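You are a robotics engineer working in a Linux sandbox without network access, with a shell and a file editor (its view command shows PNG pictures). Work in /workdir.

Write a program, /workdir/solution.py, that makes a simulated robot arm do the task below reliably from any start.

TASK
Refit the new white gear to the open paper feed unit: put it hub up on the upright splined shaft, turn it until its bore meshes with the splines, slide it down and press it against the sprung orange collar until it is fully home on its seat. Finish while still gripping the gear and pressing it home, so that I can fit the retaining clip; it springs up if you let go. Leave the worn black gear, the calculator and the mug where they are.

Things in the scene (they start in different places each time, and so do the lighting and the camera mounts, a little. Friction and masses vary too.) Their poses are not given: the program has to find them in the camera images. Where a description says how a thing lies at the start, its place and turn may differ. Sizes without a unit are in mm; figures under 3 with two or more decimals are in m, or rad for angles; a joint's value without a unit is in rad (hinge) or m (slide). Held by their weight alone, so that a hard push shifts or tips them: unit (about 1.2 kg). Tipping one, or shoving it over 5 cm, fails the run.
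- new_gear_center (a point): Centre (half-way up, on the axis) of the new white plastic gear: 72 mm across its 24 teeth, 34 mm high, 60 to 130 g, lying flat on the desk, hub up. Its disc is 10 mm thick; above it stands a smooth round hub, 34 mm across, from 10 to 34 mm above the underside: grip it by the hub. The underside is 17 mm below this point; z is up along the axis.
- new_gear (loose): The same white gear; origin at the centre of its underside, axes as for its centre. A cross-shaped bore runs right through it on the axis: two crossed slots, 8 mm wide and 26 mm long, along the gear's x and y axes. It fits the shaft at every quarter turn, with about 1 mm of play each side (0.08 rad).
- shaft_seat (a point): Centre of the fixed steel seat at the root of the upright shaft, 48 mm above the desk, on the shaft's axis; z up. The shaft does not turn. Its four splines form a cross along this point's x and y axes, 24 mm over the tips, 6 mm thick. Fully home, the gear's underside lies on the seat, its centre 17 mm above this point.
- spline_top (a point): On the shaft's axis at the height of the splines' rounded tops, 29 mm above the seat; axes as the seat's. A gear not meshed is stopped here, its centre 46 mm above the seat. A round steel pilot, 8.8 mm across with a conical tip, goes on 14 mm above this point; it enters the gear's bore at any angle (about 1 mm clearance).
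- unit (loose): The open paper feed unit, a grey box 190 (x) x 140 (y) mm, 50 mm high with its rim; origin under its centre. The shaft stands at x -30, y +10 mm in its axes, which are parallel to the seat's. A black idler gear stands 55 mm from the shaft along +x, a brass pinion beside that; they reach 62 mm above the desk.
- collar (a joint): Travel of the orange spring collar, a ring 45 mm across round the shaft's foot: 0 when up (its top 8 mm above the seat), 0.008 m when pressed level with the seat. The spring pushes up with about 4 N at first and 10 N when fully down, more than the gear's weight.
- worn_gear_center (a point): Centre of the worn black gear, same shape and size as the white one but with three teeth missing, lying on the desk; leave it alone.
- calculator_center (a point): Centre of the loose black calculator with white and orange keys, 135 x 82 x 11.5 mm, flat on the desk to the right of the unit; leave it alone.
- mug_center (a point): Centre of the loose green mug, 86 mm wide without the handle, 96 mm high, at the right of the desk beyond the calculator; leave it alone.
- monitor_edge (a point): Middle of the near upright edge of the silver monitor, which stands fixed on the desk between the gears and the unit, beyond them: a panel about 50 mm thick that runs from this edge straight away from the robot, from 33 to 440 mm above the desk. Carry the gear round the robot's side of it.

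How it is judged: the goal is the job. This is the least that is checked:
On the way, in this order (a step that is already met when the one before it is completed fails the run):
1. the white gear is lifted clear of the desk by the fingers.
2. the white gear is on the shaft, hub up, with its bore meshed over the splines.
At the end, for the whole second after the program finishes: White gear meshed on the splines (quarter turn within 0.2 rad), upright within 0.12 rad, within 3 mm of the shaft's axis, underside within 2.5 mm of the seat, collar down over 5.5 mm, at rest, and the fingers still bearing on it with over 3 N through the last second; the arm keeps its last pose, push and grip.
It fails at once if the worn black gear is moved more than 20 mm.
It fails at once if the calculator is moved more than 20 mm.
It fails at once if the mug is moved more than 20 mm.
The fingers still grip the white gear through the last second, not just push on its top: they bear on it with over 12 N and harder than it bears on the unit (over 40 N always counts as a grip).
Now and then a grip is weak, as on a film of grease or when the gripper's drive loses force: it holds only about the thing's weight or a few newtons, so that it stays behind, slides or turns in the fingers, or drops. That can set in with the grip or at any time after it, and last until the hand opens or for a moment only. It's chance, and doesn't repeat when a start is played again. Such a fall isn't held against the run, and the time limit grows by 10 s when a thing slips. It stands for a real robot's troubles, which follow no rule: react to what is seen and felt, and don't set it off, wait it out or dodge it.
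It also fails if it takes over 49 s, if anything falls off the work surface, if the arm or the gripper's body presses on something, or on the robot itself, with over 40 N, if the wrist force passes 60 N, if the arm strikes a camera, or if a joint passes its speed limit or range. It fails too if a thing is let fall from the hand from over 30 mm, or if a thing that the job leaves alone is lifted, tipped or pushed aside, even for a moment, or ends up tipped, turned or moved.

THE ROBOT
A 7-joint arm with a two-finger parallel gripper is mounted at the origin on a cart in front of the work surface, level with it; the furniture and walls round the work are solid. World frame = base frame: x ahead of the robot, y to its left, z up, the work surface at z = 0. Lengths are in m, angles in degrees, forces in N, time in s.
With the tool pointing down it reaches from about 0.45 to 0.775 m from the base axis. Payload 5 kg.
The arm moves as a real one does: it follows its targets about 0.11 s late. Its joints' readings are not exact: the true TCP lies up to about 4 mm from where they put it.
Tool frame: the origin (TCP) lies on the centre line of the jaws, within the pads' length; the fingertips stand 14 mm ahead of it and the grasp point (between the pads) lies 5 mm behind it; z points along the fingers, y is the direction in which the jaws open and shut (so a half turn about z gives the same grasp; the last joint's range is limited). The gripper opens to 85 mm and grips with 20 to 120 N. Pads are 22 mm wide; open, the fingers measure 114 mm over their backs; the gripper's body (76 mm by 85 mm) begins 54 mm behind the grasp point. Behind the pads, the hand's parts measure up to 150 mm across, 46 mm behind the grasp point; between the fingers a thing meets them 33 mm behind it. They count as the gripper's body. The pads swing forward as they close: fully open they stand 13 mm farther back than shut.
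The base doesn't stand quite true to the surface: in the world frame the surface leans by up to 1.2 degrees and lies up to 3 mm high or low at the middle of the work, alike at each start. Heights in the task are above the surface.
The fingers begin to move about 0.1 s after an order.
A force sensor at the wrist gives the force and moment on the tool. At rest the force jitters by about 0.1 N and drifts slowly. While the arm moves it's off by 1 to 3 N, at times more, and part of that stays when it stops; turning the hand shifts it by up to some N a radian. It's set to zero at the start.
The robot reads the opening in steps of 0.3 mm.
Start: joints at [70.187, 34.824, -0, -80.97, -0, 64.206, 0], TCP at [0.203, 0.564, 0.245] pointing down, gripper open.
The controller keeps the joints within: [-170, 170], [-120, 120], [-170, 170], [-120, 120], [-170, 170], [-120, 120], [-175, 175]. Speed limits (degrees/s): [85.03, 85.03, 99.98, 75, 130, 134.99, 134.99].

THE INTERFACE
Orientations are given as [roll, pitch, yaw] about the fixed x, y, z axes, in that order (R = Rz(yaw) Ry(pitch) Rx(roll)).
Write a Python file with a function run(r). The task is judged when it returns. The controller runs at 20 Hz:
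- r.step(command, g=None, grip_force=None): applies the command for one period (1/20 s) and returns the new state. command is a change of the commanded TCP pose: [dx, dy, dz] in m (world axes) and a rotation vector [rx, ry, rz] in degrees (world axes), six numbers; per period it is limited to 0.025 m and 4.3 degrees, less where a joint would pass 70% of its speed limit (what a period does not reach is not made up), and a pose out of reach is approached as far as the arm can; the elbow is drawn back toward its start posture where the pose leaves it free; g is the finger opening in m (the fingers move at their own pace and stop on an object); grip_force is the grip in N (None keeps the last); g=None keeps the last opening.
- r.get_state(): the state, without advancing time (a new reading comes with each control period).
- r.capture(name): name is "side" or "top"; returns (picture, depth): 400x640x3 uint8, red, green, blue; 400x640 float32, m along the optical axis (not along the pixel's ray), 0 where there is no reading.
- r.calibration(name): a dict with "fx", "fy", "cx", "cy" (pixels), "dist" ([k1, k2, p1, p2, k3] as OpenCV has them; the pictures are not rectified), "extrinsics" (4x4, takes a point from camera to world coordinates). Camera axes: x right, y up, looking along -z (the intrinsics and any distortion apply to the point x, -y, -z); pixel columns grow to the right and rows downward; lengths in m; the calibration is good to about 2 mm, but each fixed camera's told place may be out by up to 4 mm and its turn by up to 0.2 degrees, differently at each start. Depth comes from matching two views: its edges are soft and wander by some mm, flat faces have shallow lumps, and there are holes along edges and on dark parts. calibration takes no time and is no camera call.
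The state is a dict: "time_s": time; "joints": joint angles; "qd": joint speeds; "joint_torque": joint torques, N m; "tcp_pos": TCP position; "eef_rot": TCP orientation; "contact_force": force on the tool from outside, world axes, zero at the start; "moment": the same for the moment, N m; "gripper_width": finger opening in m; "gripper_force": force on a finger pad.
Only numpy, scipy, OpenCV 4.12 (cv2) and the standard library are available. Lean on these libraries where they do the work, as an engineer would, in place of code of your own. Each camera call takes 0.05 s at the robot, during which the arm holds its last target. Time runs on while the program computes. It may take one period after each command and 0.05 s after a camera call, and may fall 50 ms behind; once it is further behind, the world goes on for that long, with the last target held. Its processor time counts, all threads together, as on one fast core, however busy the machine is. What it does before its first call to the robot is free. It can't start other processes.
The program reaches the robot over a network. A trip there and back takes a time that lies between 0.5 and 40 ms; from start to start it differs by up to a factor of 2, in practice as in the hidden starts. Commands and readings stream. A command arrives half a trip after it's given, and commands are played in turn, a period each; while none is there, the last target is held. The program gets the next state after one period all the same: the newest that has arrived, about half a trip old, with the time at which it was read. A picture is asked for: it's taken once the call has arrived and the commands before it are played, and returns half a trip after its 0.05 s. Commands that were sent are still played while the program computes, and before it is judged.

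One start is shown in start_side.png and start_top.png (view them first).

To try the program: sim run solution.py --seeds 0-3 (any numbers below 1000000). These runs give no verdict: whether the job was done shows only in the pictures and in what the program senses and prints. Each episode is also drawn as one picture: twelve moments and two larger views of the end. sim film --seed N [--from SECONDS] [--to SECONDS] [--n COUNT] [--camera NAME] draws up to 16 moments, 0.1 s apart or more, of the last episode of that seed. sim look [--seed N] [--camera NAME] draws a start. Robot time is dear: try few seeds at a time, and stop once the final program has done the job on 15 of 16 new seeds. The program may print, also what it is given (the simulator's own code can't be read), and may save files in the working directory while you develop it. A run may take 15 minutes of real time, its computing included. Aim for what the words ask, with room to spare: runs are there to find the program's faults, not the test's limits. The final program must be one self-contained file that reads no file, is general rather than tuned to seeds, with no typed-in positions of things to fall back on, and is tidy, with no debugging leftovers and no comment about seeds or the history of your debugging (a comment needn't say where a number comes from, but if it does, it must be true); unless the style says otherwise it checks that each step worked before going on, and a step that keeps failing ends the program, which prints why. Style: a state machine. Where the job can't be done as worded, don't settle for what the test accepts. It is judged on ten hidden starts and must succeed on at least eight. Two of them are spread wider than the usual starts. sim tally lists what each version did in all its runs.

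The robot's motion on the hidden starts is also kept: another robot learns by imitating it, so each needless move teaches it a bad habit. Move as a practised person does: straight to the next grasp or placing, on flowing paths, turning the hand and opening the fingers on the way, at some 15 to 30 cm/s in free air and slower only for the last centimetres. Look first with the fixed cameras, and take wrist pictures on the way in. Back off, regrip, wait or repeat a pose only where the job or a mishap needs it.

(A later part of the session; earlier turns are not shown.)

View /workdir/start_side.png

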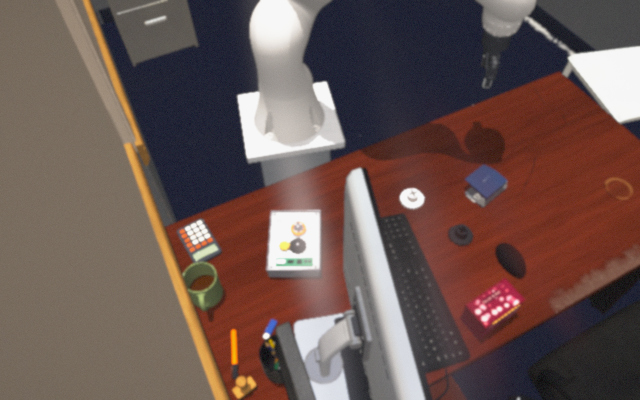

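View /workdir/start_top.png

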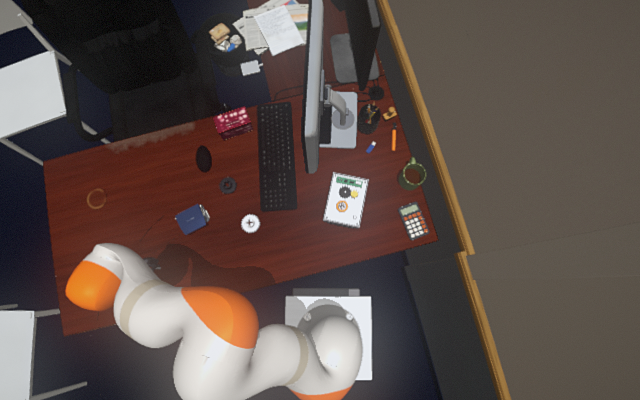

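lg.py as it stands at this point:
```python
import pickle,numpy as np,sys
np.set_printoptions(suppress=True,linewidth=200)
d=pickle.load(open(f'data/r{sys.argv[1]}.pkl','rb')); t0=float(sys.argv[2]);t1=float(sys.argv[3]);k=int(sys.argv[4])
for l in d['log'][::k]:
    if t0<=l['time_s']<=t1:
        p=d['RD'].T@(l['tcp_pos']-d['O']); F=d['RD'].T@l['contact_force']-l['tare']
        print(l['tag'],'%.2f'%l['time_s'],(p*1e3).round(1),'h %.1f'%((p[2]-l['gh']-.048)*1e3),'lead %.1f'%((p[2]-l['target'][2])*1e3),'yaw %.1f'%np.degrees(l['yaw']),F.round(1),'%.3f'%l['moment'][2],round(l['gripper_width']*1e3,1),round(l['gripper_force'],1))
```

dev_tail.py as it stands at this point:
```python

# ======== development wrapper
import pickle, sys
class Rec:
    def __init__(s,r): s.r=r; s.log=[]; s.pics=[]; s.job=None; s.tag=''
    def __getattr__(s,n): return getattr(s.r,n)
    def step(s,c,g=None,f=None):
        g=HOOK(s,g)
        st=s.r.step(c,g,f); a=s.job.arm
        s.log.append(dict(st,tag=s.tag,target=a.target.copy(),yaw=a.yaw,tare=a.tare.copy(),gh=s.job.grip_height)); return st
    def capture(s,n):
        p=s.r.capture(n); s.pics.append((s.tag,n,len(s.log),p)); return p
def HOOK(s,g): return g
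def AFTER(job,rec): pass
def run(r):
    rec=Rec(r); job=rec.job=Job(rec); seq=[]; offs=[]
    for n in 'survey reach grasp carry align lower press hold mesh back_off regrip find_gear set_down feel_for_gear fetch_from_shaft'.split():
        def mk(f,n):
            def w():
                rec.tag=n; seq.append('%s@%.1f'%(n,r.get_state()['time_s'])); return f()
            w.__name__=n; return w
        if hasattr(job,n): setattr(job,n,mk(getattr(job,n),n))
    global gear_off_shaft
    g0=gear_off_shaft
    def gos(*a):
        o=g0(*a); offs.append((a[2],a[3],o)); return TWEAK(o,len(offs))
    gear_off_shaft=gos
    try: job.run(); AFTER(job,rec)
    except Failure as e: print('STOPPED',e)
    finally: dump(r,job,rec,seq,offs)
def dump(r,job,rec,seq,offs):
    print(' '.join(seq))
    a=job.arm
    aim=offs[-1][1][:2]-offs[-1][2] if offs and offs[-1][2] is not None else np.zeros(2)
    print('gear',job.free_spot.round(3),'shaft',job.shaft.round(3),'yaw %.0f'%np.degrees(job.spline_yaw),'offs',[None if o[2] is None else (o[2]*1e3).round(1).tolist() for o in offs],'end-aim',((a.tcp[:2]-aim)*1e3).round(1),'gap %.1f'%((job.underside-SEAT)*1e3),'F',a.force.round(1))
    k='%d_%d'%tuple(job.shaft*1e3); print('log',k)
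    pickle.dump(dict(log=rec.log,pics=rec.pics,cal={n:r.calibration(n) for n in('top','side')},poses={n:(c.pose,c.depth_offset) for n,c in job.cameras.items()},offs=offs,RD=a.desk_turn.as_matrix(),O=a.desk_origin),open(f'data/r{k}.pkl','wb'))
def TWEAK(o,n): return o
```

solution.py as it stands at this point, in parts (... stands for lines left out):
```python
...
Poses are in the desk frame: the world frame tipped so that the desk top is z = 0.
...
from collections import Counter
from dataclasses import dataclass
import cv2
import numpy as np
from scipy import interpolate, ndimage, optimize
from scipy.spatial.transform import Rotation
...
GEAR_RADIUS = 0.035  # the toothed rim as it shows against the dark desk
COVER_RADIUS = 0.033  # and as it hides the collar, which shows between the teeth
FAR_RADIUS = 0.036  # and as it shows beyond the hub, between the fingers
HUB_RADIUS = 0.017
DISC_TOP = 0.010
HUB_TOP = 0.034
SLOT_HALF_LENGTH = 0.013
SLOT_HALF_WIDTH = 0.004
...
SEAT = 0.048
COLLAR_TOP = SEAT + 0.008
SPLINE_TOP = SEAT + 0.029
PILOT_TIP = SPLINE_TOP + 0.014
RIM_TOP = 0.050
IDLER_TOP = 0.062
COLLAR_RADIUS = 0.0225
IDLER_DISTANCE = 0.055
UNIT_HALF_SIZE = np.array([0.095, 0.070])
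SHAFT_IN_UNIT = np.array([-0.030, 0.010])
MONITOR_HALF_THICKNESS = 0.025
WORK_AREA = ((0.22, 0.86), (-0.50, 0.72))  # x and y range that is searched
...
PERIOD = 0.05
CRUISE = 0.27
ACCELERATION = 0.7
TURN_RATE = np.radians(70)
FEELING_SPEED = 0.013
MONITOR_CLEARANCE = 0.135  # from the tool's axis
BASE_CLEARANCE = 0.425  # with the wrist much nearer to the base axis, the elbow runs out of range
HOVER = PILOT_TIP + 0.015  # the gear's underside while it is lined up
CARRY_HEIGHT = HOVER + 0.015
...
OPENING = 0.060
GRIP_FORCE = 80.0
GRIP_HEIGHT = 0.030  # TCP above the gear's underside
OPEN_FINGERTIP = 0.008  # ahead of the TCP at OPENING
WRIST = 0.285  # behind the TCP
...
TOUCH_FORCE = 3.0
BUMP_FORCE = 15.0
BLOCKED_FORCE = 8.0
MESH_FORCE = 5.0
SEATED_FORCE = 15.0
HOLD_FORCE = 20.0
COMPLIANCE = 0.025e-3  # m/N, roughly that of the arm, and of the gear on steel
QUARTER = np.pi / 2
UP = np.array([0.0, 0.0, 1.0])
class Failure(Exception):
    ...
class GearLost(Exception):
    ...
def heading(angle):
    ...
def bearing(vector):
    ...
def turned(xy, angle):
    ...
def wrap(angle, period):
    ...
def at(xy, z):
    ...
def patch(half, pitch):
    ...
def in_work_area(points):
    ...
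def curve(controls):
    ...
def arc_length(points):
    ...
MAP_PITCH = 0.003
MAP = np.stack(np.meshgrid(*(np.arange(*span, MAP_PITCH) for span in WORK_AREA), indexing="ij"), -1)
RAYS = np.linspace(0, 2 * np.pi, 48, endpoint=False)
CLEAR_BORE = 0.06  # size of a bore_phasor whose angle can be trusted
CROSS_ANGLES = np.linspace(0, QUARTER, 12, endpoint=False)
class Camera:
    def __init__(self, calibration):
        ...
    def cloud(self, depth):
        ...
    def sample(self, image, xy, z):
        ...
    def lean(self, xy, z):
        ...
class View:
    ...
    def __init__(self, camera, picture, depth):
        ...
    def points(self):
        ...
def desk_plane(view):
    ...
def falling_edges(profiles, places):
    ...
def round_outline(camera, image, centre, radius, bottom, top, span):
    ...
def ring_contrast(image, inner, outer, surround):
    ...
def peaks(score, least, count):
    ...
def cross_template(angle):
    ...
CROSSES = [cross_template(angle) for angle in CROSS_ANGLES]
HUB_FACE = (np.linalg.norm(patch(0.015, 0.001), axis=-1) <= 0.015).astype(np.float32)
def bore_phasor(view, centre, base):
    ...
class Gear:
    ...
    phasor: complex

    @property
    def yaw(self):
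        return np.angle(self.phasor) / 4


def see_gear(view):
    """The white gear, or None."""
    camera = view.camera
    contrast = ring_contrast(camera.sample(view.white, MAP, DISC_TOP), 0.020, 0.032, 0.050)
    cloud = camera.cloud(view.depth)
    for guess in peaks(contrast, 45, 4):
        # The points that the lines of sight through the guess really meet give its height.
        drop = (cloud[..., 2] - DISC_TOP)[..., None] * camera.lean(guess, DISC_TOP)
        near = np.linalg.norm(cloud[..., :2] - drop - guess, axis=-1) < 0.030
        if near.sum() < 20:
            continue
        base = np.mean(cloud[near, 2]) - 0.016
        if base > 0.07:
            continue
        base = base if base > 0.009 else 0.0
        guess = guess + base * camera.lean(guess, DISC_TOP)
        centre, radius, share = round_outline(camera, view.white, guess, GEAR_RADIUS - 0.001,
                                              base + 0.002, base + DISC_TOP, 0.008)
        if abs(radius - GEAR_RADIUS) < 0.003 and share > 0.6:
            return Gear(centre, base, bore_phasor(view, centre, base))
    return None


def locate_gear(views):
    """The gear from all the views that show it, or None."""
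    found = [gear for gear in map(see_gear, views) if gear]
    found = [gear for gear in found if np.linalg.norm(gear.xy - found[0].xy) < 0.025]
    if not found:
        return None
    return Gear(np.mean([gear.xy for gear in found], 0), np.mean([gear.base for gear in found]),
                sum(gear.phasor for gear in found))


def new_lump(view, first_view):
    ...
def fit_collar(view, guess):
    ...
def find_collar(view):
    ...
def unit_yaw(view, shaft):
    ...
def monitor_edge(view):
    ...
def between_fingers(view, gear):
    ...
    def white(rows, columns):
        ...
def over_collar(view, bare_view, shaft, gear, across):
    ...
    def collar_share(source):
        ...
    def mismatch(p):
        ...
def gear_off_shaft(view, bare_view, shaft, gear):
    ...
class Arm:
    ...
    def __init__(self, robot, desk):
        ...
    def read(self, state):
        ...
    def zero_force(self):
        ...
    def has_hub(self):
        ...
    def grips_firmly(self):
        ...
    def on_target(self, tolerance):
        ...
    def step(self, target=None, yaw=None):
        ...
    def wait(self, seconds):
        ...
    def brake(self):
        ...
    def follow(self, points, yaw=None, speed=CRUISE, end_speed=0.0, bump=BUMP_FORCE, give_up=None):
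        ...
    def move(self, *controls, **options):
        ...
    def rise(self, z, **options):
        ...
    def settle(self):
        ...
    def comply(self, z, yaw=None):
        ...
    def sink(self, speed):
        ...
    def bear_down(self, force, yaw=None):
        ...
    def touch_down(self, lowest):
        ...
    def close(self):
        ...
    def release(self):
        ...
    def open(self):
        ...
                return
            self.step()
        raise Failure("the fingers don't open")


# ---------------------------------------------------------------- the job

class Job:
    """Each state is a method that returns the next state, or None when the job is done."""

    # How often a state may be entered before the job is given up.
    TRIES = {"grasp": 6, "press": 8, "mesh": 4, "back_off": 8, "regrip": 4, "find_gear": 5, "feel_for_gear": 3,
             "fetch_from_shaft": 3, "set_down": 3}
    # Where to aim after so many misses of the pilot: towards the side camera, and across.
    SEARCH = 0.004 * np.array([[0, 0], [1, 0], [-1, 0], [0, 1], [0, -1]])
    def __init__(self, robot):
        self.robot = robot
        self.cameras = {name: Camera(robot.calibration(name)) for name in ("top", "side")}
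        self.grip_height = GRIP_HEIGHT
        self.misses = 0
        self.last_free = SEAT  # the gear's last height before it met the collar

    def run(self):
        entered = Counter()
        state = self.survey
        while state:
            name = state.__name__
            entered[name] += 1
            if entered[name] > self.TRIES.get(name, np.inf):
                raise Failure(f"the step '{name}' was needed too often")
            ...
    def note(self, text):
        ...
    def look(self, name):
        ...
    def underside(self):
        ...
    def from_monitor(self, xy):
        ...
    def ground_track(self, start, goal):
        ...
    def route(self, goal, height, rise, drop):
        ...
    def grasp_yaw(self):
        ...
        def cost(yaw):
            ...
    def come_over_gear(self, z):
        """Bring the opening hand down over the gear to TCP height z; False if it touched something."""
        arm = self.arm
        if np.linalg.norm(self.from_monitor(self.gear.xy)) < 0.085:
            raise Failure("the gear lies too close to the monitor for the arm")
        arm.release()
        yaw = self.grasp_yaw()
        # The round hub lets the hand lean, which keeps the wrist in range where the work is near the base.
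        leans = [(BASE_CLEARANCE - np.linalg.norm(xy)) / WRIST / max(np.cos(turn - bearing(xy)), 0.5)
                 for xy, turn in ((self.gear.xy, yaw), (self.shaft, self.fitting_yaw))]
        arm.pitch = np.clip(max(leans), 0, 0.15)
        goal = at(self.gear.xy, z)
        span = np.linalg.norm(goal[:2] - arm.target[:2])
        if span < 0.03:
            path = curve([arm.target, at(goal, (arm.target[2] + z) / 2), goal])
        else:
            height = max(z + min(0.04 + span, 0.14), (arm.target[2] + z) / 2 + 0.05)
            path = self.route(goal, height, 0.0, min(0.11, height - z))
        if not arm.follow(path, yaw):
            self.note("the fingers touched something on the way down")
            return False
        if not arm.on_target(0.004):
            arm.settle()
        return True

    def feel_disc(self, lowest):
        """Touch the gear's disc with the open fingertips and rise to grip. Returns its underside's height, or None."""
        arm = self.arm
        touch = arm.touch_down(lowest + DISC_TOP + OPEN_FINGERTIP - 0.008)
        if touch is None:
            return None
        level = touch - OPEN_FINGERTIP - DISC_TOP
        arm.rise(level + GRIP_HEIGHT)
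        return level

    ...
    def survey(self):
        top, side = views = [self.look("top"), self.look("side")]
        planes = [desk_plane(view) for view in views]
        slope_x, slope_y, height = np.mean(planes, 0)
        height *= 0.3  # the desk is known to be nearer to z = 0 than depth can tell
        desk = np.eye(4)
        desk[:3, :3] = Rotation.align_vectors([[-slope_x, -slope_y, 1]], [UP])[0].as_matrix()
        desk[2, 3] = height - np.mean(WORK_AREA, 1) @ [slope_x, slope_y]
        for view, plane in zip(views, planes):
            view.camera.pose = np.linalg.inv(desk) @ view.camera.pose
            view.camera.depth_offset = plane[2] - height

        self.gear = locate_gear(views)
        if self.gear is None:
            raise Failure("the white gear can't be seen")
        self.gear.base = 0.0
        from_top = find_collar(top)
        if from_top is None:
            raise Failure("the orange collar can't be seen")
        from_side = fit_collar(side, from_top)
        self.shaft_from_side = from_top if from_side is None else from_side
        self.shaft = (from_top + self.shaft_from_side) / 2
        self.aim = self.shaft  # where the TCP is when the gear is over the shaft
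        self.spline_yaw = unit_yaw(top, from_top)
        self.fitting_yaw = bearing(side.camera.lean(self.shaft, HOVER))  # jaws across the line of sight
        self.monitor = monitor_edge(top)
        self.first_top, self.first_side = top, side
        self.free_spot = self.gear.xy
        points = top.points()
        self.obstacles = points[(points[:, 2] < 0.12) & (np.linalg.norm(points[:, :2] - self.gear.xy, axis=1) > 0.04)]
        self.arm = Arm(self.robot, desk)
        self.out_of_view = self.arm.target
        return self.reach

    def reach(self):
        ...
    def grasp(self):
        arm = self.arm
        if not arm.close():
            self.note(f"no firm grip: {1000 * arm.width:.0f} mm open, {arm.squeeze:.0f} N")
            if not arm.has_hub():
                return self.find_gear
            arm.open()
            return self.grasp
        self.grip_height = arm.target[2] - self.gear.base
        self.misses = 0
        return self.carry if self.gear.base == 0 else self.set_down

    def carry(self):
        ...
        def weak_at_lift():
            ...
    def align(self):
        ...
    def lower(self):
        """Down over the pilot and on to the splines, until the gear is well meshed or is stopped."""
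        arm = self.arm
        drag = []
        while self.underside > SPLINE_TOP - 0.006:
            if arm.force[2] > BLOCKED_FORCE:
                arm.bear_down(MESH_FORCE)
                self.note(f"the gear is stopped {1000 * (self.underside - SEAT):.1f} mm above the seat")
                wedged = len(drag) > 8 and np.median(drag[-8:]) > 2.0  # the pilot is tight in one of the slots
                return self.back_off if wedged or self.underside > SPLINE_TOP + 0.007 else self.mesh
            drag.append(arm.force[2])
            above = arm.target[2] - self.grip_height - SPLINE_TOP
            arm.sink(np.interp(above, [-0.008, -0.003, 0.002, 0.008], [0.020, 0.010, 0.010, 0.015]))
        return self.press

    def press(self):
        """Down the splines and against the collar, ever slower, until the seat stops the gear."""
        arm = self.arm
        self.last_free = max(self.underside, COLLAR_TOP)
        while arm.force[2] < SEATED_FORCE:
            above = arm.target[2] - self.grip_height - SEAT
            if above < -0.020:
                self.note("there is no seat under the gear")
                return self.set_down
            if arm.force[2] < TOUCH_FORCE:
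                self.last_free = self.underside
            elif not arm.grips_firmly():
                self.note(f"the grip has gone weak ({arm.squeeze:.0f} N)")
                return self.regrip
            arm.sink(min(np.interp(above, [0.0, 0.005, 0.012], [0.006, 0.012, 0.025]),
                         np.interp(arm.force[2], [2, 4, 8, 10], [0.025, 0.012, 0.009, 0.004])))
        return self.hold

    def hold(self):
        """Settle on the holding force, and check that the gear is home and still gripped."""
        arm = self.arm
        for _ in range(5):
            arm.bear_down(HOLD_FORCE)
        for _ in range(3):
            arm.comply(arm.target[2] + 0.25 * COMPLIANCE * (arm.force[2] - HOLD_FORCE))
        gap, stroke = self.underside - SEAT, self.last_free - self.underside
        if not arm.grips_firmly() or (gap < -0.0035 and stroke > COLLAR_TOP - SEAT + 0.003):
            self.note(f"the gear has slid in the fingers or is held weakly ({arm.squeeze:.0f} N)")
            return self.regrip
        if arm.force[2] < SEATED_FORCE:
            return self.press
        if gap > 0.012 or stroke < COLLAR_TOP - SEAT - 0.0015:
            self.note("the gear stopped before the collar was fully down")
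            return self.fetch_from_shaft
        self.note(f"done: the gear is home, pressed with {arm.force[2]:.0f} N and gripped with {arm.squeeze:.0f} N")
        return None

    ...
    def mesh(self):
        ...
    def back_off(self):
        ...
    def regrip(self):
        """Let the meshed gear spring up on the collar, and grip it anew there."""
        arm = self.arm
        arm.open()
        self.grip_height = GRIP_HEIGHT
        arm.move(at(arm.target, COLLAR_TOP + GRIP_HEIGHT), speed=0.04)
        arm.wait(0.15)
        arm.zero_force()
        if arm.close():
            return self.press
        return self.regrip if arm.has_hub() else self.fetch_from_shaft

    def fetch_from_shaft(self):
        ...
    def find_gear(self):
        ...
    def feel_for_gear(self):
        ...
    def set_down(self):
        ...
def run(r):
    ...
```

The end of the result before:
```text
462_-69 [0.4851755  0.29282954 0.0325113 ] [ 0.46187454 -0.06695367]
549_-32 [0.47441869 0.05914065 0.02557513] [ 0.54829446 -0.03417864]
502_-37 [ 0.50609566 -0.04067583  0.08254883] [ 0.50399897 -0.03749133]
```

```bash
cd /workdir; python3 - <<'E'
s=open('solution.py').read()
def rep(a,b):
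    global s
    assert s.count(a)==1,a
    s=s.replace(a,b)
rep('''def see_gear(view):
    """The white gear, or None."""''','''def see_gear(view, on_desk):
    """The white gear, or None. Unless it is known to be on_desk, depth tells how high it lies."""''')
rep("base = base if base > 0.009 else 0.0","base = 0.0 if on_desk or base < 0.009 else base")
rep("def locate_gear(views):","def locate_gear(views, on_desk=False):")
rep("found = [gear for gear in map(see_gear, views) if gear]","found = [gear for view in views if (gear := see_gear(view, on_desk))]")
rep("self.gear = locate_gear(views)","self.gear = locate_gear(views, on_desk=True)")
rep("        self.gear.base = 0.0\n        from_top","        from_top")
rep("        self.last_free = max(self.underside, COLLAR_TOP)\n","")
rep("""0.010, 0.010, 0.015]))
""","""0.010, 0.010, 0.015]))
        self.last_free = self.underside + 0.001
""")
rep("stroke < COLLAR_TOP - SEAT - 0.0015","stroke < COLLAR_TOP - SEAT - 0.002")
rep("""        arm = self.arm
        arm.open()
        self.grip_height = GRIP_HEIGHT
""","""        arm = self.arm
        if self.underside > COLLAR_TOP + 0.004:
            return self.fetch_from_shaft
        arm.open()
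        self.grip_height = GRIP_HEIGHT
""")
rep("""        if arm.close():
            return self.press
""","""        if arm.close():
            self.last_free = self.underside + 0.001
            return self.press
""")
open('solution.py','w').write(s)
d=open('dev_tail.py').read()
d=d.replace("g=HOOK(s,g)","g=HOOK(s,g); f=FORCE(s,f)").replace("def AFTER","def FORCE(s,f): return f\ndef AFTER").replace("return TWEAK(o,len(offs))","return TWEAK(o,len(offs),rec)").replace("def TWEAK(o,n)","def TWEAK(o,n,rec)")
open('dev_tail.py','w').write(d)
E
cat > h1.py <<'E'
SC={(462,-69):('carry',12),(502,-38):('align',0),(462,-19):('lower',16),(490,-79):('miss',(.006,.003)),(408,-95):('yaw',30),(453,-65):('weak',4),(453,-84):('miss',(-.005,.0035))}
def scen(s):
    return SC[min(SC,key=lambda k:np.linalg.norm(np.array(k)-s.job.shaft*1e3))]
def HOOK(s,g):
    tag,n=scen(s)
    if not hasattr(s,'t0') and s.tag==tag: s.t0=len(s.log)+n
    if hasattr(s,'t0') and s.t0<=len(s.log)<s.t0+4: return .038
    return g
def FORCE(s,f):
    tag,n=scen(s)
    if tag=='weak' and s.tag in('carry','set_down') and not any(l['tag']=='find_gear' for l in s.log) and sum(l['tag']=='carry' for l in s.log)>=n: return 20
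    return f
def TWEAK(o,n,rec):
    tag,v=scen(rec)
    return o+v if tag=='miss' else o
_u=unit_yaw
def unit_yaw(v,s):
    global BASE_CLEARANCE
    if s[0]<.42: BASE_CLEARANCE=.445; return _u(v,s)+.5
    return _u(v,s)
E
cat solution.py dev_tail.py h1.py > dev.py; sim run dev.py --seeds 1,4,5,7,9,10,11 | grep -v drawn
```

```text
seed 1: ran (21.32 s, 0.05 s of it while the program computed)
  peaks (forces smoothed over 0.04 s; joint_speed as a share of its limit): {'wrist_N': 32.61, 'joint_speed': 0.35}
  printed:
     4.07 s: the gear left the fingers during 'carry'
    20.01 s: done: the gear is home, pressed with 22 N and gripped with 81 N
    survey@0.0 reach@0.1 grasp@2.5 carry@2.9 find_gear@4.1 feel_for_gear@7.2 grasp@12.8 carry@13.2 align@15.5 lower@16.1 press@18.1 hold@19.6
    gear [0.484 0.396] shaft [ 0.462 -0.069] yaw 31 offs [[-2.0, 4.4]] end-aim [ 0.2 -0.2] gap 0.2 F [ 0.2  0.2 22.1]
    log 462_-69
seed 4: ran (15.5 s, 0.06 s of it while the program computed)
  peaks (forces smoothed over 0.04 s; joint_speed as a share of its limit): {'wrist_N': 27.51, 'joint_speed': 0.57}
  printed:
     7.08 s: the gear is stopped 41.4 mm above the seat
     9.69 s: the gear is stopped 27.7 mm above the seat
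    14.19 s: done: the gear is home, pressed with 22 N and gripped with 81 N
    survey@0.0 reach@0.2 grasp@2.8 carry@3.2 align@6.0 lower@6.6 back_off@7.1 align@7.5 lower@8.1 mesh@9.7 lower@11.2 press@11.5 hold@13.8
    gear [0.581 0.412] shaft [ 0.49  -0.079] yaw -29 offs [[-3.1, 0.4], [-5.9, -2.6]] end-aim [-0.1 -0.5] gap -0.2 F [ 0.3 -0.  21.6]
    log 489_-79
seed 5: ran (15.02 s)
  peaks (forces smoothed over 0.04 s; joint_speed as a share of its limit): {'wrist_N': 26.91, 'joint_speed': 0.38}
  printed:
     7.32 s: the gear is stopped 28.8 mm above the seat
    13.72 s: done: the gear is home, pressed with 24 N and gripped with 82 N
    survey@0.0 reach@0.1 grasp@2.5 carry@2.9 align@5.2 lower@5.8 mesh@7.3 lower@11.3 press@11.7 hold@13.3
    gear [0.359 0.241] shaft [ 0.408 -0.095] yaw 14 offs [[-2.6, 0.5]] end-aim [-1.8 -0.9] gap 0.5 F [-0.2 -0.5 23.8]
    log 408_-95
seed 7: ran (20.77 s, 0.06 s of it while the program computed)
  peaks (forces smoothed over 0.04 s; joint_speed as a share of its limit): {'wrist_N': 30.1, 'joint_speed': 0.46}
  printed:
     6.04 s: the gear left the fingers during 'align'
    19.47 s: done: the gear is home, pressed with 21 N and gripped with 80 N
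    survey@0.0 reach@0.2 grasp@2.8 carry@3.2 align@5.6 find_gear@6.0 fetch_from_shaft@10.0 lower@18.2 press@18.2 hold@19.1
    gear [0.558 0.352] shaft [ 0.502 -0.038] yaw -19 offs [[2.7, 3.7]] end-aim [0.  0.1] gap 3.1 F [ 0.4  0.1 20.5]
    log 502_-37
seed 9: ran (16.22 s, 0.05 s of it while the program computed)
  peaks (forces smoothed over 0.04 s; joint_speed as a share of its limit): {'wrist_N': 33.27, 'joint_speed': 0.34}
  printed:
     6.92 s: the gear left the fingers during 'lower'
    12.52 s: the grip has gone weak (22 N)
    14.92 s: done: the gear is home, pressed with 23 N and gripped with 81 N
    survey@0.0 reach@0.1 grasp@2.5 carry@2.9 align@5.1 lower@5.7 fetch_from_shaft@6.9 lower@11.8 press@11.8 regrip@12.5 press@13.7 hold@14.5
    gear [0.437 0.342] shaft [ 0.462 -0.019] yaw 19 offs [[2.2, 4.0]] end-aim [-0.   0.2] gap 0.4 F [ 0.5  0.1 23.2]
    log 462_-18
seed 10: ran (11.23 s, 0.05 s of it while the program computed)
  peaks (forces smoothed over 0.04 s; joint_speed as a share of its limit): {'wrist_N': 28.55, 'joint_speed': 0.36}
  printed:
     9.93 s: done: the gear is home, pressed with 22 N and gripped with 81 N
    survey@0.0 reach@0.2 grasp@2.6 carry@3.0 align@5.4 lower@6.1 press@8.1 hold@9.5
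    gear [0.492 0.34 ] shaft [ 0.453 -0.065] yaw -24 offs [[2.1, 4.9]] end-aim [-0.1 -0. ] gap 0.3 F [ 0.3 -1.1 21.9]
    log 452_-65
seed 11: ran (22.07 s, 0.05 s of it while the program computed)
  peaks (forces smoothed over 0.04 s; joint_speed as a share of its limit): {'wrist_N': 34.81, 'joint_speed': 0.36}
  printed:
     2.91 s: the grip has gone weak
    12.18 s: the gear is stopped 28.3 mm above the seat
    14.80 s: the gear is stopped 29.2 mm above the seat
    17.51 s: the gear is stopped 28.7 mm above the seat
    20.76 s: done: the gear is home, pressed with 26 N and gripped with 87 N
    survey@0.0 reach@0.2 grasp@2.3 carry@2.7 set_down@2.9 find_gear@4.7 reach@6.0 grasp@6.9 carry@7.3 align@10.0 lower@10.6 back_off@12.2 align@12.7 lower@13.3 back_off@14.8 align@15.3 lower@16.0 mesh@17.5 lower@18.6 press@19.0 hold@20.4
    gear [0.4   0.391] shaft [ 0.453 -0.084] yaw -32 offs [[-0.3, -0.4], [6.6, -2.3], [6.8, -4.9]] end-aim [ 1.4 -0.7] gap 0.6 F [-0.2  0.1 26.2]
    log 453_-84
7 run
```

```bash
cd /workdir; python3 lg.py 453_-84 2.5 4.8 2; python3 - <<'E'
s=open('solution.py').read()
def rep(a,b):
    global s
    assert s.count(a)==1,a
    s=s.replace(a,b)
rep("""        self.last_free = SEAT  # the gear's last height before it met the collar
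""","""        self.last_free = SEAT  # the gear's last height before it met the collar
        # Set by survey:
        self.arm = self.gear = self.monitor = self.obstacles = None
        self.shaft = self.shaft_from_side = self.spline_yaw = None
        self.first_top = self.first_side = None
        self.fitting_yaw = None  # the hand's yaw at the shaft
        self.aim = None  # where the TCP is when the gear is over the shaft
        self.free_spot = None  # where the gear lay at first
        self.out_of_view = None  # a place for the hand that leaves both cameras a free view
""")
rep("self.aim = self.shaft  # where the TCP is when the gear is over the shaft","self.aim = self.shaft")
rep("""            self.note(f"no firm grip: {1000 * arm.width:.0f} mm open, {arm.squeeze:.0f} N")
            if not arm.has_hub():
                return self.find_gear
""","""            if not arm.has_hub():
                self.note("there is no hub between the fingers: the gear was missed or doesn't lie hub up")
                return self.find_gear
            self.note(f"the grip is weak ({arm.squeeze:.0f} N)")
""")
rep('''class Job:
    """Each state''','''class Job:
    """Each state''')
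open('solution.py','w').write(s)
E
awk 'length>120' solution.py; python3 -m pyflakes solution.py 2>&1 | head; sed -n 1,400p solution.py
```

```text
grasp 2.51 [400.3 390.7  29.9] h -48.1 lead -0.1 yaw 70.2 [ 0.7 -0.6  0.9] 0.003 40.5 0.6
grasp 2.61 [400.4 390.9  30.3] h -47.7 lead 0.3 yaw 70.2 [-2.3 -2.3 17. ] 0.039 31.6 77.8
carry 2.71 [400.4 390.9  30.4] h -47.6 lead -1.2 yaw 70.1 [1.5 1.2 3.4] -0.019 31.0 79.6
carry 2.81 [400.2 390.7  31.7] h -46.3 lead -6.1 yaw 69.4 [ 0.7 -0.5 -1.6] -0.001 32.1 17.3
carry 2.91 [400.2 390.5  37. ] h -41.0 lead -4.8 yaw 69.4 [-0.2 -0.1  0.6] -0.001 33.0 1.5
set_down 3.01 [400.4 390.3  41. ] h -37.0 lead -0.8 yaw 69.4 [-0.   0.1  0.8] -0.008 33.0 1.1
set_down 3.11 [400.3 390.3  41.8] h -36.2 lead 0.6 yaw 69.4 [-0.1 -0.1 -0.1] -0.003 32.7 1.8
set_down 3.21 [400.4 390.3  41.2] h -36.8 lead 1.3 yaw 69.4 [-0.1 -0.2 -0. ] -0.000 32.7 1.9
set_down 3.31 [400.3 390.2  39.9] h -38.1 lead 1.3 yaw 69.4 [ 0.1 -0.1 -0.2] 0.002 32.7 2.1
set_down 3.41 [400.3 390.2  38.6] h -39.4 lead 1.3 yaw 69.4 [ 0.1 -0.1 -0.1] 0.003 32.7 2.4
set_down 3.51 [400.3 390.2  37.3] h -40.7 lead 1.3 yaw 69.4 [ 0.  -0.4  0.4] 0.004 33.0 1.6
set_down 3.61 [400.3 390.2  36. ] h -42.0 lead 1.3 yaw 69.4 [ 0.1 -0.4  0.1] -0.002 33.0 1.8
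set_down 3.71 [400.3 390.2  34.7] h -43.3 lead 1.3 yaw 69.4 [-0.1  0.   0.2] 0.003 33.0 2.0
set_down 3.81 [400.3 390.3  33.4] h -44.6 lead 1.3 yaw 69.4 [ 0.2 -0.1 -0.2] -0.004 33.0 1.8
set_down 3.91 [400.3 390.2  32.1] h -45.9 lead 1.3 yaw 69.4 [ 0.3 -0.  -0.2] -0.002 33.0 1.8
set_down 4.01 [400.4 390.2  30.9] h -47.1 lead 1.4 yaw 69.4 [ 0.4 -0.  -0.1] 0.001 33.0 1.8
set_down 4.11 [400.3 390.3  29.5] h -48.5 lead 1.3 yaw 69.4 [ 0.  -0.4  0. ] 0.001 33.0 1.8
set_down 4.21 [400.4 390.2  28.2] h -49.8 lead 1.3 yaw 69.4 [-0.1 -0.3 -0.2] 0.000 33.0 1.8
set_down 4.31 [400.4 390.2  26.9] h -51.1 lead 1.3 yaw 69.4 [ 0.1 -0.1 -0.3] 0.001 33.0 1.8
set_down 4.41 [400.6 390.5  26. ] h -52.0 lead -0.3 yaw 69.4 [-0.3  0.1 19.3] -0.001 34.7 9.7
set_down 4.51 [400.4 390.3  26. ] h -52.0 lead -0.2 yaw 69.4 [-0.2 -0.2 -0.1] -0.002 37.6 0.0
set_down 4.61 [400.4 390.3  26.2] h -51.8 lead -0.1 yaw 69.4 [ 0.  -0.1 -0. ] -0.003 49.1 0.0
find_gear 4.71 [400.3 390.2  26.3] h -51.7 lead -0.9 yaw 69.4 [ 0.  -0.1 -0.3] 0.003 60.0 0.0
solution.py:974:9: local variable 'arm' is assigned to but never used
"""Fit the white gear on the feed unit's splined shaft and hold it pressed home.

A state machine (class Job). The usual course is
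    survey -> reach -> grasp -> carry -> align -> lower -> press -> hold
and mesh, back_off, regrip, find_gear, feel_for_gear, fetch_from_shaft and set_down deal with mishaps.
Poses are in the desk frame: the world frame tipped so that the desk top is z = 0.
Units are m, rad, N and s.
"""
from collections import Counter
from dataclasses import dataclass

import cv2
import numpy as np
from scipy import interpolate, ndimage, optimize
from scipy.spatial.transform import Rotation

cv2.setNumThreads(1)

# The gear; heights above its underside.
GEAR_RADIUS = 0.035  # the toothed rim as it shows against the dark desk
COVER_RADIUS = 0.033  # and as it hides the collar, which shows between the teeth
FAR_RADIUS = 0.036  # and as it shows beyond the hub, between the fingers
HUB_RADIUS = 0.017
DISC_TOP = 0.010
HUB_TOP = 0.034
SLOT_HALF_LENGTH = 0.013
SLOT_HALF_WIDTH = 0.004

# The unit; heights above the desk.
SEAT = 0.048
COLLAR_TOP = SEAT + 0.008
SPLINE_TOP = SEAT + 0.029
PILOT_TIP = SPLINE_TOP + 0.014
RIM_TOP = 0.050
IDLER_TOP = 0.062
COLLAR_RADIUS = 0.0225
IDLER_DISTANCE = 0.055
UNIT_HALF_SIZE = np.array([0.095, 0.070])
SHAFT_IN_UNIT = np.array([-0.030, 0.010])

MONITOR_HALF_THICKNESS = 0.025
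WORK_AREA = ((0.22, 0.86), (-0.50, 0.72))  # x and y range that is searched

# Motion.
PERIOD = 0.05
CRUISE = 0.27
ACCELERATION = 0.7
TURN_RATE = np.radians(70)
FEELING_SPEED = 0.013
MONITOR_CLEARANCE = 0.135  # from the tool's axis
BASE_CLEARANCE = 0.425  # with the wrist much nearer to the base axis, the elbow runs out of range
HOVER = PILOT_TIP + 0.015  # the gear's underside while it is lined up
CARRY_HEIGHT = HOVER + 0.015

# Hand.
OPENING = 0.060
GRIP_FORCE = 80.0
GRIP_HEIGHT = 0.030  # TCP above the gear's underside
OPEN_FINGERTIP = 0.008  # ahead of the TCP at OPENING
WRIST = 0.285  # behind the TCP

# Contact forces.
TOUCH_FORCE = 3.0
BUMP_FORCE = 15.0
BLOCKED_FORCE = 8.0
MESH_FORCE = 5.0
SEATED_FORCE = 15.0
HOLD_FORCE = 20.0
COMPLIANCE = 0.025e-3  # m/N, roughly that of the arm, and of the gear on steel

QUARTER = np.pi / 2
UP = np.array([0.0, 0.0, 1.0])


class Failure(Exception):
    """The job can't go on."""


class GearLost(Exception):
    """The gear is no longer between the fingers."""


# ---------------------------------------------------------------- geometry

def heading(angle):
    return np.stack([np.cos(angle), np.sin(angle)], -1)


def bearing(vector):
    return np.arctan2(vector[1], vector[0])


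def turned(xy, angle):
    c, s = np.cos(angle), np.sin(angle)
    return np.asarray(xy) @ np.array([[c, s], [-s, c]])


def wrap(angle, period):
    return (angle + period / 2) % period - period / 2


def at(xy, z):
    return np.array([xy[0], xy[1], z])


def patch(half, pitch):
    """A square grid of offsets, rows along x and columns along y."""
    n = int(round(half / pitch))
    return pitch * np.mgrid[-n:n + 1, -n:n + 1].transpose(1, 2, 0)


def in_work_area(points):
    (x0, x1), (y0, y1) = WORK_AREA
    x, y = points[..., 0], points[..., 1]
    return (x > x0) & (x < x1) & (y > y0) & (y < y1)


def curve(controls):
    """Points along the B-spline that has these control points."""
    degree = min(3, len(controls) - 1)
    knots = np.r_[[0] * degree, np.linspace(0, 1, len(controls) - degree + 1), [1] * degree]
    return interpolate.BSpline(knots, np.array(controls), degree)(np.linspace(0, 1, 150))


def arc_length(points):
    return np.r_[0, np.cumsum(np.linalg.norm(np.diff(points, axis=0), axis=1))]


# ---------------------------------------------------------------- vision

MAP_PITCH = 0.003
MAP = np.stack(np.meshgrid(*(np.arange(*span, MAP_PITCH) for span in WORK_AREA), indexing="ij"), -1)
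RAYS = np.linspace(0, 2 * np.pi, 48, endpoint=False)
CLEAR_BORE = 0.06  # size of a bore_phasor whose angle can be trusted
CROSS_ANGLES = np.linspace(0, QUARTER, 12, endpoint=False)


class Camera:
    def __init__(self, calibration):
        self.focal = np.array([calibration["fx"], calibration["fy"]])
        self.centre = np.array([calibration["cx"], calibration["cy"]])
        self.dist = np.asarray(calibration["dist"], float)
        self.pose = np.asarray(calibration["extrinsics"], float) @ np.diag([1, -1, -1, 1])
        self.depth_offset = 0.0
        matrix = np.vstack([np.column_stack([np.diag(self.focal), self.centre]), UP])
        pixels = np.mgrid[:400:2, :640:2][::-1].transpose(1, 2, 0).astype(float)
        rays = cv2.undistortPoints(pixels.reshape(-1, 1, 2), matrix, self.dist).reshape(pixels.shape)
        self.rays = np.dstack([rays, np.ones(rays.shape[:2])])

    def cloud(self, depth):
        """The points seen by every second pixel; NaN where there is no reading."""
        depth = np.where(depth[::2, ::2] > 0, depth[::2, ::2], np.nan)
        return (self.rays * depth[..., None]) @ self.pose[:3, :3].T + self.pose[:3, 3] - self.depth_offset * UP

    def sample(self, image, xy, z):
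        """The image's values where it shows the points xy (rows x columns x 2) at height z."""
        points = np.dstack([xy, np.broadcast_to(z, xy.shape[:2])])
        local = (points - self.pose[:3, 3]) @ self.pose[:3, :3]
        x, y = local[..., 0] / local[..., 2], local[..., 1] / local[..., 2]
        k1, k2, p1, p2, k3 = self.dist
        rr = x * x + y * y
        radial = 1 + rr * (k1 + rr * (k2 + rr * k3))
        u = (x * radial + 2 * p1 * x * y + p2 * (rr + 2 * x * x)) * self.focal[0] + self.centre[0]
        v = (y * radial + 2 * p2 * x * y + p1 * (rr + 2 * y * y)) * self.focal[1] + self.centre[1]
        return cv2.remap(image, u.astype(np.float32), v.astype(np.float32), cv2.INTER_CUBIC)

    def lean(self, xy, z):
        """How far the line of sight to a point moves sideways per metre that it rises."""
        return (self.pose[:2, 3] - xy) / (self.pose[2, 3] - z)


class View:
    """One picture and the measures taken from it."""

    def __init__(self, camera, picture, depth):
        self.camera = camera
        self.depth = depth
        red, green, blue = cv2.split(picture.astype(np.float32))
        self.white = np.minimum(np.minimum(red, green), blue)
        self.bright = np.maximum(np.maximum(red, green), blue)
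        self.orange = red - blue
        self.warmth = self.orange / (red + 10)  # much the same in light and in shadow
        self.redness = (red - green) / (red + 10)

    def points(self):
        cloud = self.camera.cloud(self.depth)
        return cloud[in_work_area(cloud)]


def desk_plane(view):
    """Slopes along x and y of the red-brown desk top, and its height in the middle of the work area."""
    cloud = view.camera.cloud(view.depth)
    low = in_work_area(cloud) & (np.abs(cloud[..., 2]) < 0.03)
    if low.sum() < 1000:
        raise Failure("the desk top can't be seen")
    redness = cv2.blur(view.redness[::2, ::2], (3, 3))
    points = cloud[ndimage.binary_erosion(low & (redness > 0.7 * np.median(redness[low])), np.ones((3, 3)))]
    design = np.column_stack([points[:, :2] - np.mean(WORK_AREA, 1), np.ones(len(points))])
    keep = np.ones(len(points), bool)
    for _ in range(3):
        plane = np.linalg.lstsq(design[keep], points[keep, 2], rcond=None)[0]
        error = points[:, 2] - design @ plane
        keep = np.abs(error) < 2.5 * error[keep].std()
    return plane


def falling_edges(profiles, places):
    """For each row of profiles, where it falls most steeply."""
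    sigma = 0.001 / abs(places[1] - places[0])
    fall = -ndimage.gaussian_filter1d(profiles, sigma, axis=1, order=1, mode="nearest")
    weights = np.maximum(fall - 0.6 * fall.max(1, keepdims=True), 1e-9)
    weights *= np.abs(places - places[fall.argmax(1), None]) < 0.004
    return weights @ places / weights.sum(1)


def round_outline(camera, image, centre, radius, bottom, top, span):
    """Fit the outline of a bright upright cylinder: its centre, radius and the share of the outline that fits."""
    rays = heading(RAYS)
    heights = np.where(rays @ camera.lean(centre, top) > 0, bottom, top)[:, None]
    radii = np.arange(radius - span, radius + span, 0.0005)
    for _ in range(2):
        profiles = camera.sample(image, centre + rays[:, None] * radii[:, None], heights)
        edge = centre + rays * falling_edges(profiles, radii)[:, None]
        fit = optimize.least_squares(lambda p: np.linalg.norm(edge - p[:2], axis=1) - p[2], [*centre, radius],
                                     loss="cauchy", f_scale=0.0006, x_scale=0.001, max_nfev=12)
        centre = fit.x[:2]
    return centre, fit.x[2], np.mean(np.abs(fit.fun) < 0.0018)


def ring_contrast(image, inner, outer, surround):
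    """For a map: its mean on a ring round each place, less its mean just outside that ring."""
    distance = np.linalg.norm(patch(surround, MAP_PITCH), axis=-1)
    ring = (distance >= inner) & (distance <= outer)
    around = (distance > outer + 0.004) & (distance <= surround)
    return cv2.filter2D(image, -1, (ring / ring.sum() - around / around.sum()).astype(np.float32))


def peaks(score, least, count):
    """The places on the map with the highest local maxima, best first."""
    found = (score == cv2.dilate(score, np.ones((15, 15)))) & (score > least)
    return MAP[found][np.argsort(-score[found])[:count]]


def cross_template(angle):
    local = np.abs(turned(patch(0.015, 0.001), -angle))
    inside = np.minimum(SLOT_HALF_WIDTH - local.min(-1), SLOT_HALF_LENGTH - local.max(-1))
    return 1 - cv2.GaussianBlur(np.clip(inside / 0.001 + 0.5, 0, 1).astype(np.float32), (0, 0), 1.8)


CROSSES = [cross_template(angle) for angle in CROSS_ANGLES]
HUB_FACE = (np.linalg.norm(patch(0.015, 0.001), axis=-1) <= 0.015).astype(np.float32)


def bore_phasor(view, centre, base):
    """A complex number: its angle is four times the bore's yaw, its size says how clearly the bore shows."""
    hub = view.camera.sample(view.white, centre + patch(0.018, 0.001), base + HUB_TOP)
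    scores = [np.nan_to_num(cv2.matchTemplate(hub, cross, cv2.TM_CCOEFF_NORMED, mask=HUB_FACE),
                            posinf=0, neginf=0).max() for cross in CROSSES]
    return np.mean(scores * np.exp(4j * CROSS_ANGLES))


@dataclass
class Gear:
    xy: np.ndarray
    base: float  # height of what it lies on
    phasor: complex

    @property
    def yaw(self):
        return np.angle(self.phasor) / 4


def see_gear(view, on_desk):
    """The white gear, or None. Unless it is known to be on_desk, depth tells how high it lies."""
    camera = view.camera
    contrast = ring_contrast(camera.sample(view.white, MAP, DISC_TOP), 0.020, 0.032, 0.050)
    cloud = camera.cloud(view.depth)
    for guess in peaks(contrast, 45, 4):
        # The points that the lines of sight through the guess really meet give its height.
        drop = (cloud[..., 2] - DISC_TOP)[..., None] * camera.lean(guess, DISC_TOP)
        near = np.linalg.norm(cloud[..., :2] - drop - guess, axis=-1) < 0.030
        if near.sum() < 20:
            continue
        base = np.mean(cloud[near, 2]) - 0.016
        if base > 0.07:
            continue
        base = 0.0 if on_desk or base < 0.009 else base
        guess = guess + base * camera.lean(guess, DISC_TOP)
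        centre, radius, share = round_outline(camera, view.white, guess, GEAR_RADIUS - 0.001,
                                              base + 0.002, base + DISC_TOP, 0.008)
        if abs(radius - GEAR_RADIUS) < 0.003 and share > 0.6:
            return Gear(centre, base, bore_phasor(view, centre, base))
    return None


def locate_gear(views, on_desk=False):
    """The gear from all the views that show it, or None."""
    found = [gear for view in views if (gear := see_gear(view, on_desk))]
    found = [gear for gear in found if np.linalg.norm(gear.xy - found[0].xy) < 0.025]
    if not found:
        return None
    return Gear(np.mean([gear.xy for gear in found], 0), np.mean([gear.base for gear in found]),
                sum(gear.phasor for gear in found))


def new_lump(view, first_view):
    """The top of what now stands higher than in the first view, or None: finds the white gear on a white ground."""
    now, first = (v.camera.cloud(v.depth) for v in (view, first_view))
    valid = in_work_area(now) & (now[..., 2] < PILOT_TIP + 0.05) & np.isfinite(first[..., 2])
    rise = cv2.GaussianBlur(np.where(valid, now[..., 2] - first[..., 2], 0), (0, 0), 1.5)
    if rise.max() < 0.010:
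        return None
    labels, _ = ndimage.label(rise > 0.5 * rise.max())
    lump = now[valid & (labels == labels.flat[rise.argmax()])]
    return at(lump.mean(0), np.percentile(lump[:, 2], 90)) if len(lump) > 15 else None


def fit_collar(view, guess):
    """The shaft's axis from the collar's outline, or None."""
    centre, radius, share = round_outline(view.camera, view.orange, guess, COLLAR_RADIUS, SEAT, COLLAR_TOP, 0.007)
    return centre if abs(radius - COLLAR_RADIUS) < 0.004 and share > 0.6 else None


def find_collar(view):
    """The shaft's axis from an orange ring on a pale ground anywhere in the view, or None."""
    orange = view.camera.sample(view.orange, MAP, COLLAR_TOP)
    score = ring_contrast(orange, 0.016, 0.021, 0.034) - np.maximum(cv2.blur(orange, (5, 5)), 0)
    fits = (fit_collar(view, guess) for guess in peaks(score, 40, 3))
    return next((centre for centre in fits if centre is not None), None)


def unit_yaw(view, shaft):
    """The splines' yaw: roughly from where the black idler stands, then finely from the unit's rim."""
    angles = np.linspace(-np.pi, np.pi, 120, endpoint=False)
    radii = IDLER_DISTANCE + np.linspace(-0.012, 0.0, 7)
    ring = view.camera.sample(view.bright, shaft + heading(angles)[:, None] * radii[:, None], IDLER_TOP)
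    yaw = angles[ndimage.gaussian_filter1d(ring.mean(1), 5, mode="wrap").argmin()]
    across = np.arange(-0.012, 0.012, 0.0005)
    for _ in range(2):
        slopes = []
        for side in range(4):
            outward, tangent = heading(side * QUARTER), heading((side + 1) * QUARTER)
            along = np.linspace(-0.8, 0.8, 24) * (UNIT_HALF_SIZE @ np.abs(tangent))
            local = outward * (UNIT_HALF_SIZE + across[:, None]) + (tangent * along[:, None])[:, None]
            profiles = view.camera.sample(view.white, shaft + turned(local - SHAFT_IN_UNIT, yaw), RIM_TOP)
            edges = falling_edges(profiles, across)
            slopes.extend((edges[12:] - edges[:12]) / (along[12:] - along[:12]))
        yaw -= np.median(slopes)
    return yaw


def monitor_edge(view):
    """The middle of the monitor's near edge: the nearest tall thing ahead of the robot."""
    cloud = view.camera.cloud(view.depth)
    tall = (np.abs(cloud[..., 2] - 0.40) < 0.07) & (cloud[..., 0] > 0.45) & (np.abs(cloud[..., 1]) < 0.25)
    points = cloud[ndimage.binary_opening(tall & in_work_area(cloud), np.ones((2, 2)))]
    if len(points) < 30:
        raise Failure("the monitor can't be seen")
    x = np.percentile(points[:, 0], 1)
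    return np.array([x, np.median(points[points[:, 0] < x + 0.08, 1])])


def between_fingers(view, gear):
    """The held gear's offset from where it is thought to be (towards the camera, across), or None.

    Measured on the white strip that shows between the dark fingers: its sides, and its far end.
    """
    lean = view.camera.lean(gear[:2], gear[2])

    def white(rows, columns):
        strip = np.stack(np.meshgrid(rows, columns, indexing="ij"), -1)
        return view.camera.sample(view.white, gear[:2] + turned(strip, bearing(lean)), gear[2] + DISC_TOP)

    columns = np.arange(-0.035, 0.0351, 0.0005)
    profile = white(np.arange(-0.026, -0.015, 0.001), columns).mean(0)
    hub = np.abs(columns) < HUB_RADIUS - 0.002
    fingers = np.abs(np.abs(columns) - HUB_RADIUS - 0.003) < 0.003
    match = ndimage.correlate1d(profile, hub / hub.sum() - fingers / fingers.sum(), mode="nearest")
    match[np.abs(columns) > 0.014] = 0
    if match.max() < 20:
        return None
    middle = columns[match.argmax()]
    reach = np.arange(HUB_RADIUS - 0.007, HUB_RADIUS + 0.005, 0.0005)
    left, right = falling_edges(np.array([np.interp(middle + s * reach, columns, profile) for s in (1, -1)]), reach)
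    across = middle + (left - right) / 2
    reach = np.arange(0.020, 0.056, 0.0005)
    far = falling_edges(white(-reach, across + np.linspace(-0.005, 0.005, 7)).mean(1)[None], reach)[0]
    return np.array([FAR_RADIUS - far, across])


def over_collar(view, bare_view, shaft, gear, across):
    """From how the gear's rim hides the collar: the gear's offset towards the camera and the collar's shift.

    None if the picture doesn't fit.
    """
    camera = view.camera
    lean = camera.lean(gear[:2], gear[2])
    pitch = 0.0015
    offsets = patch(0.030, pitch)
```

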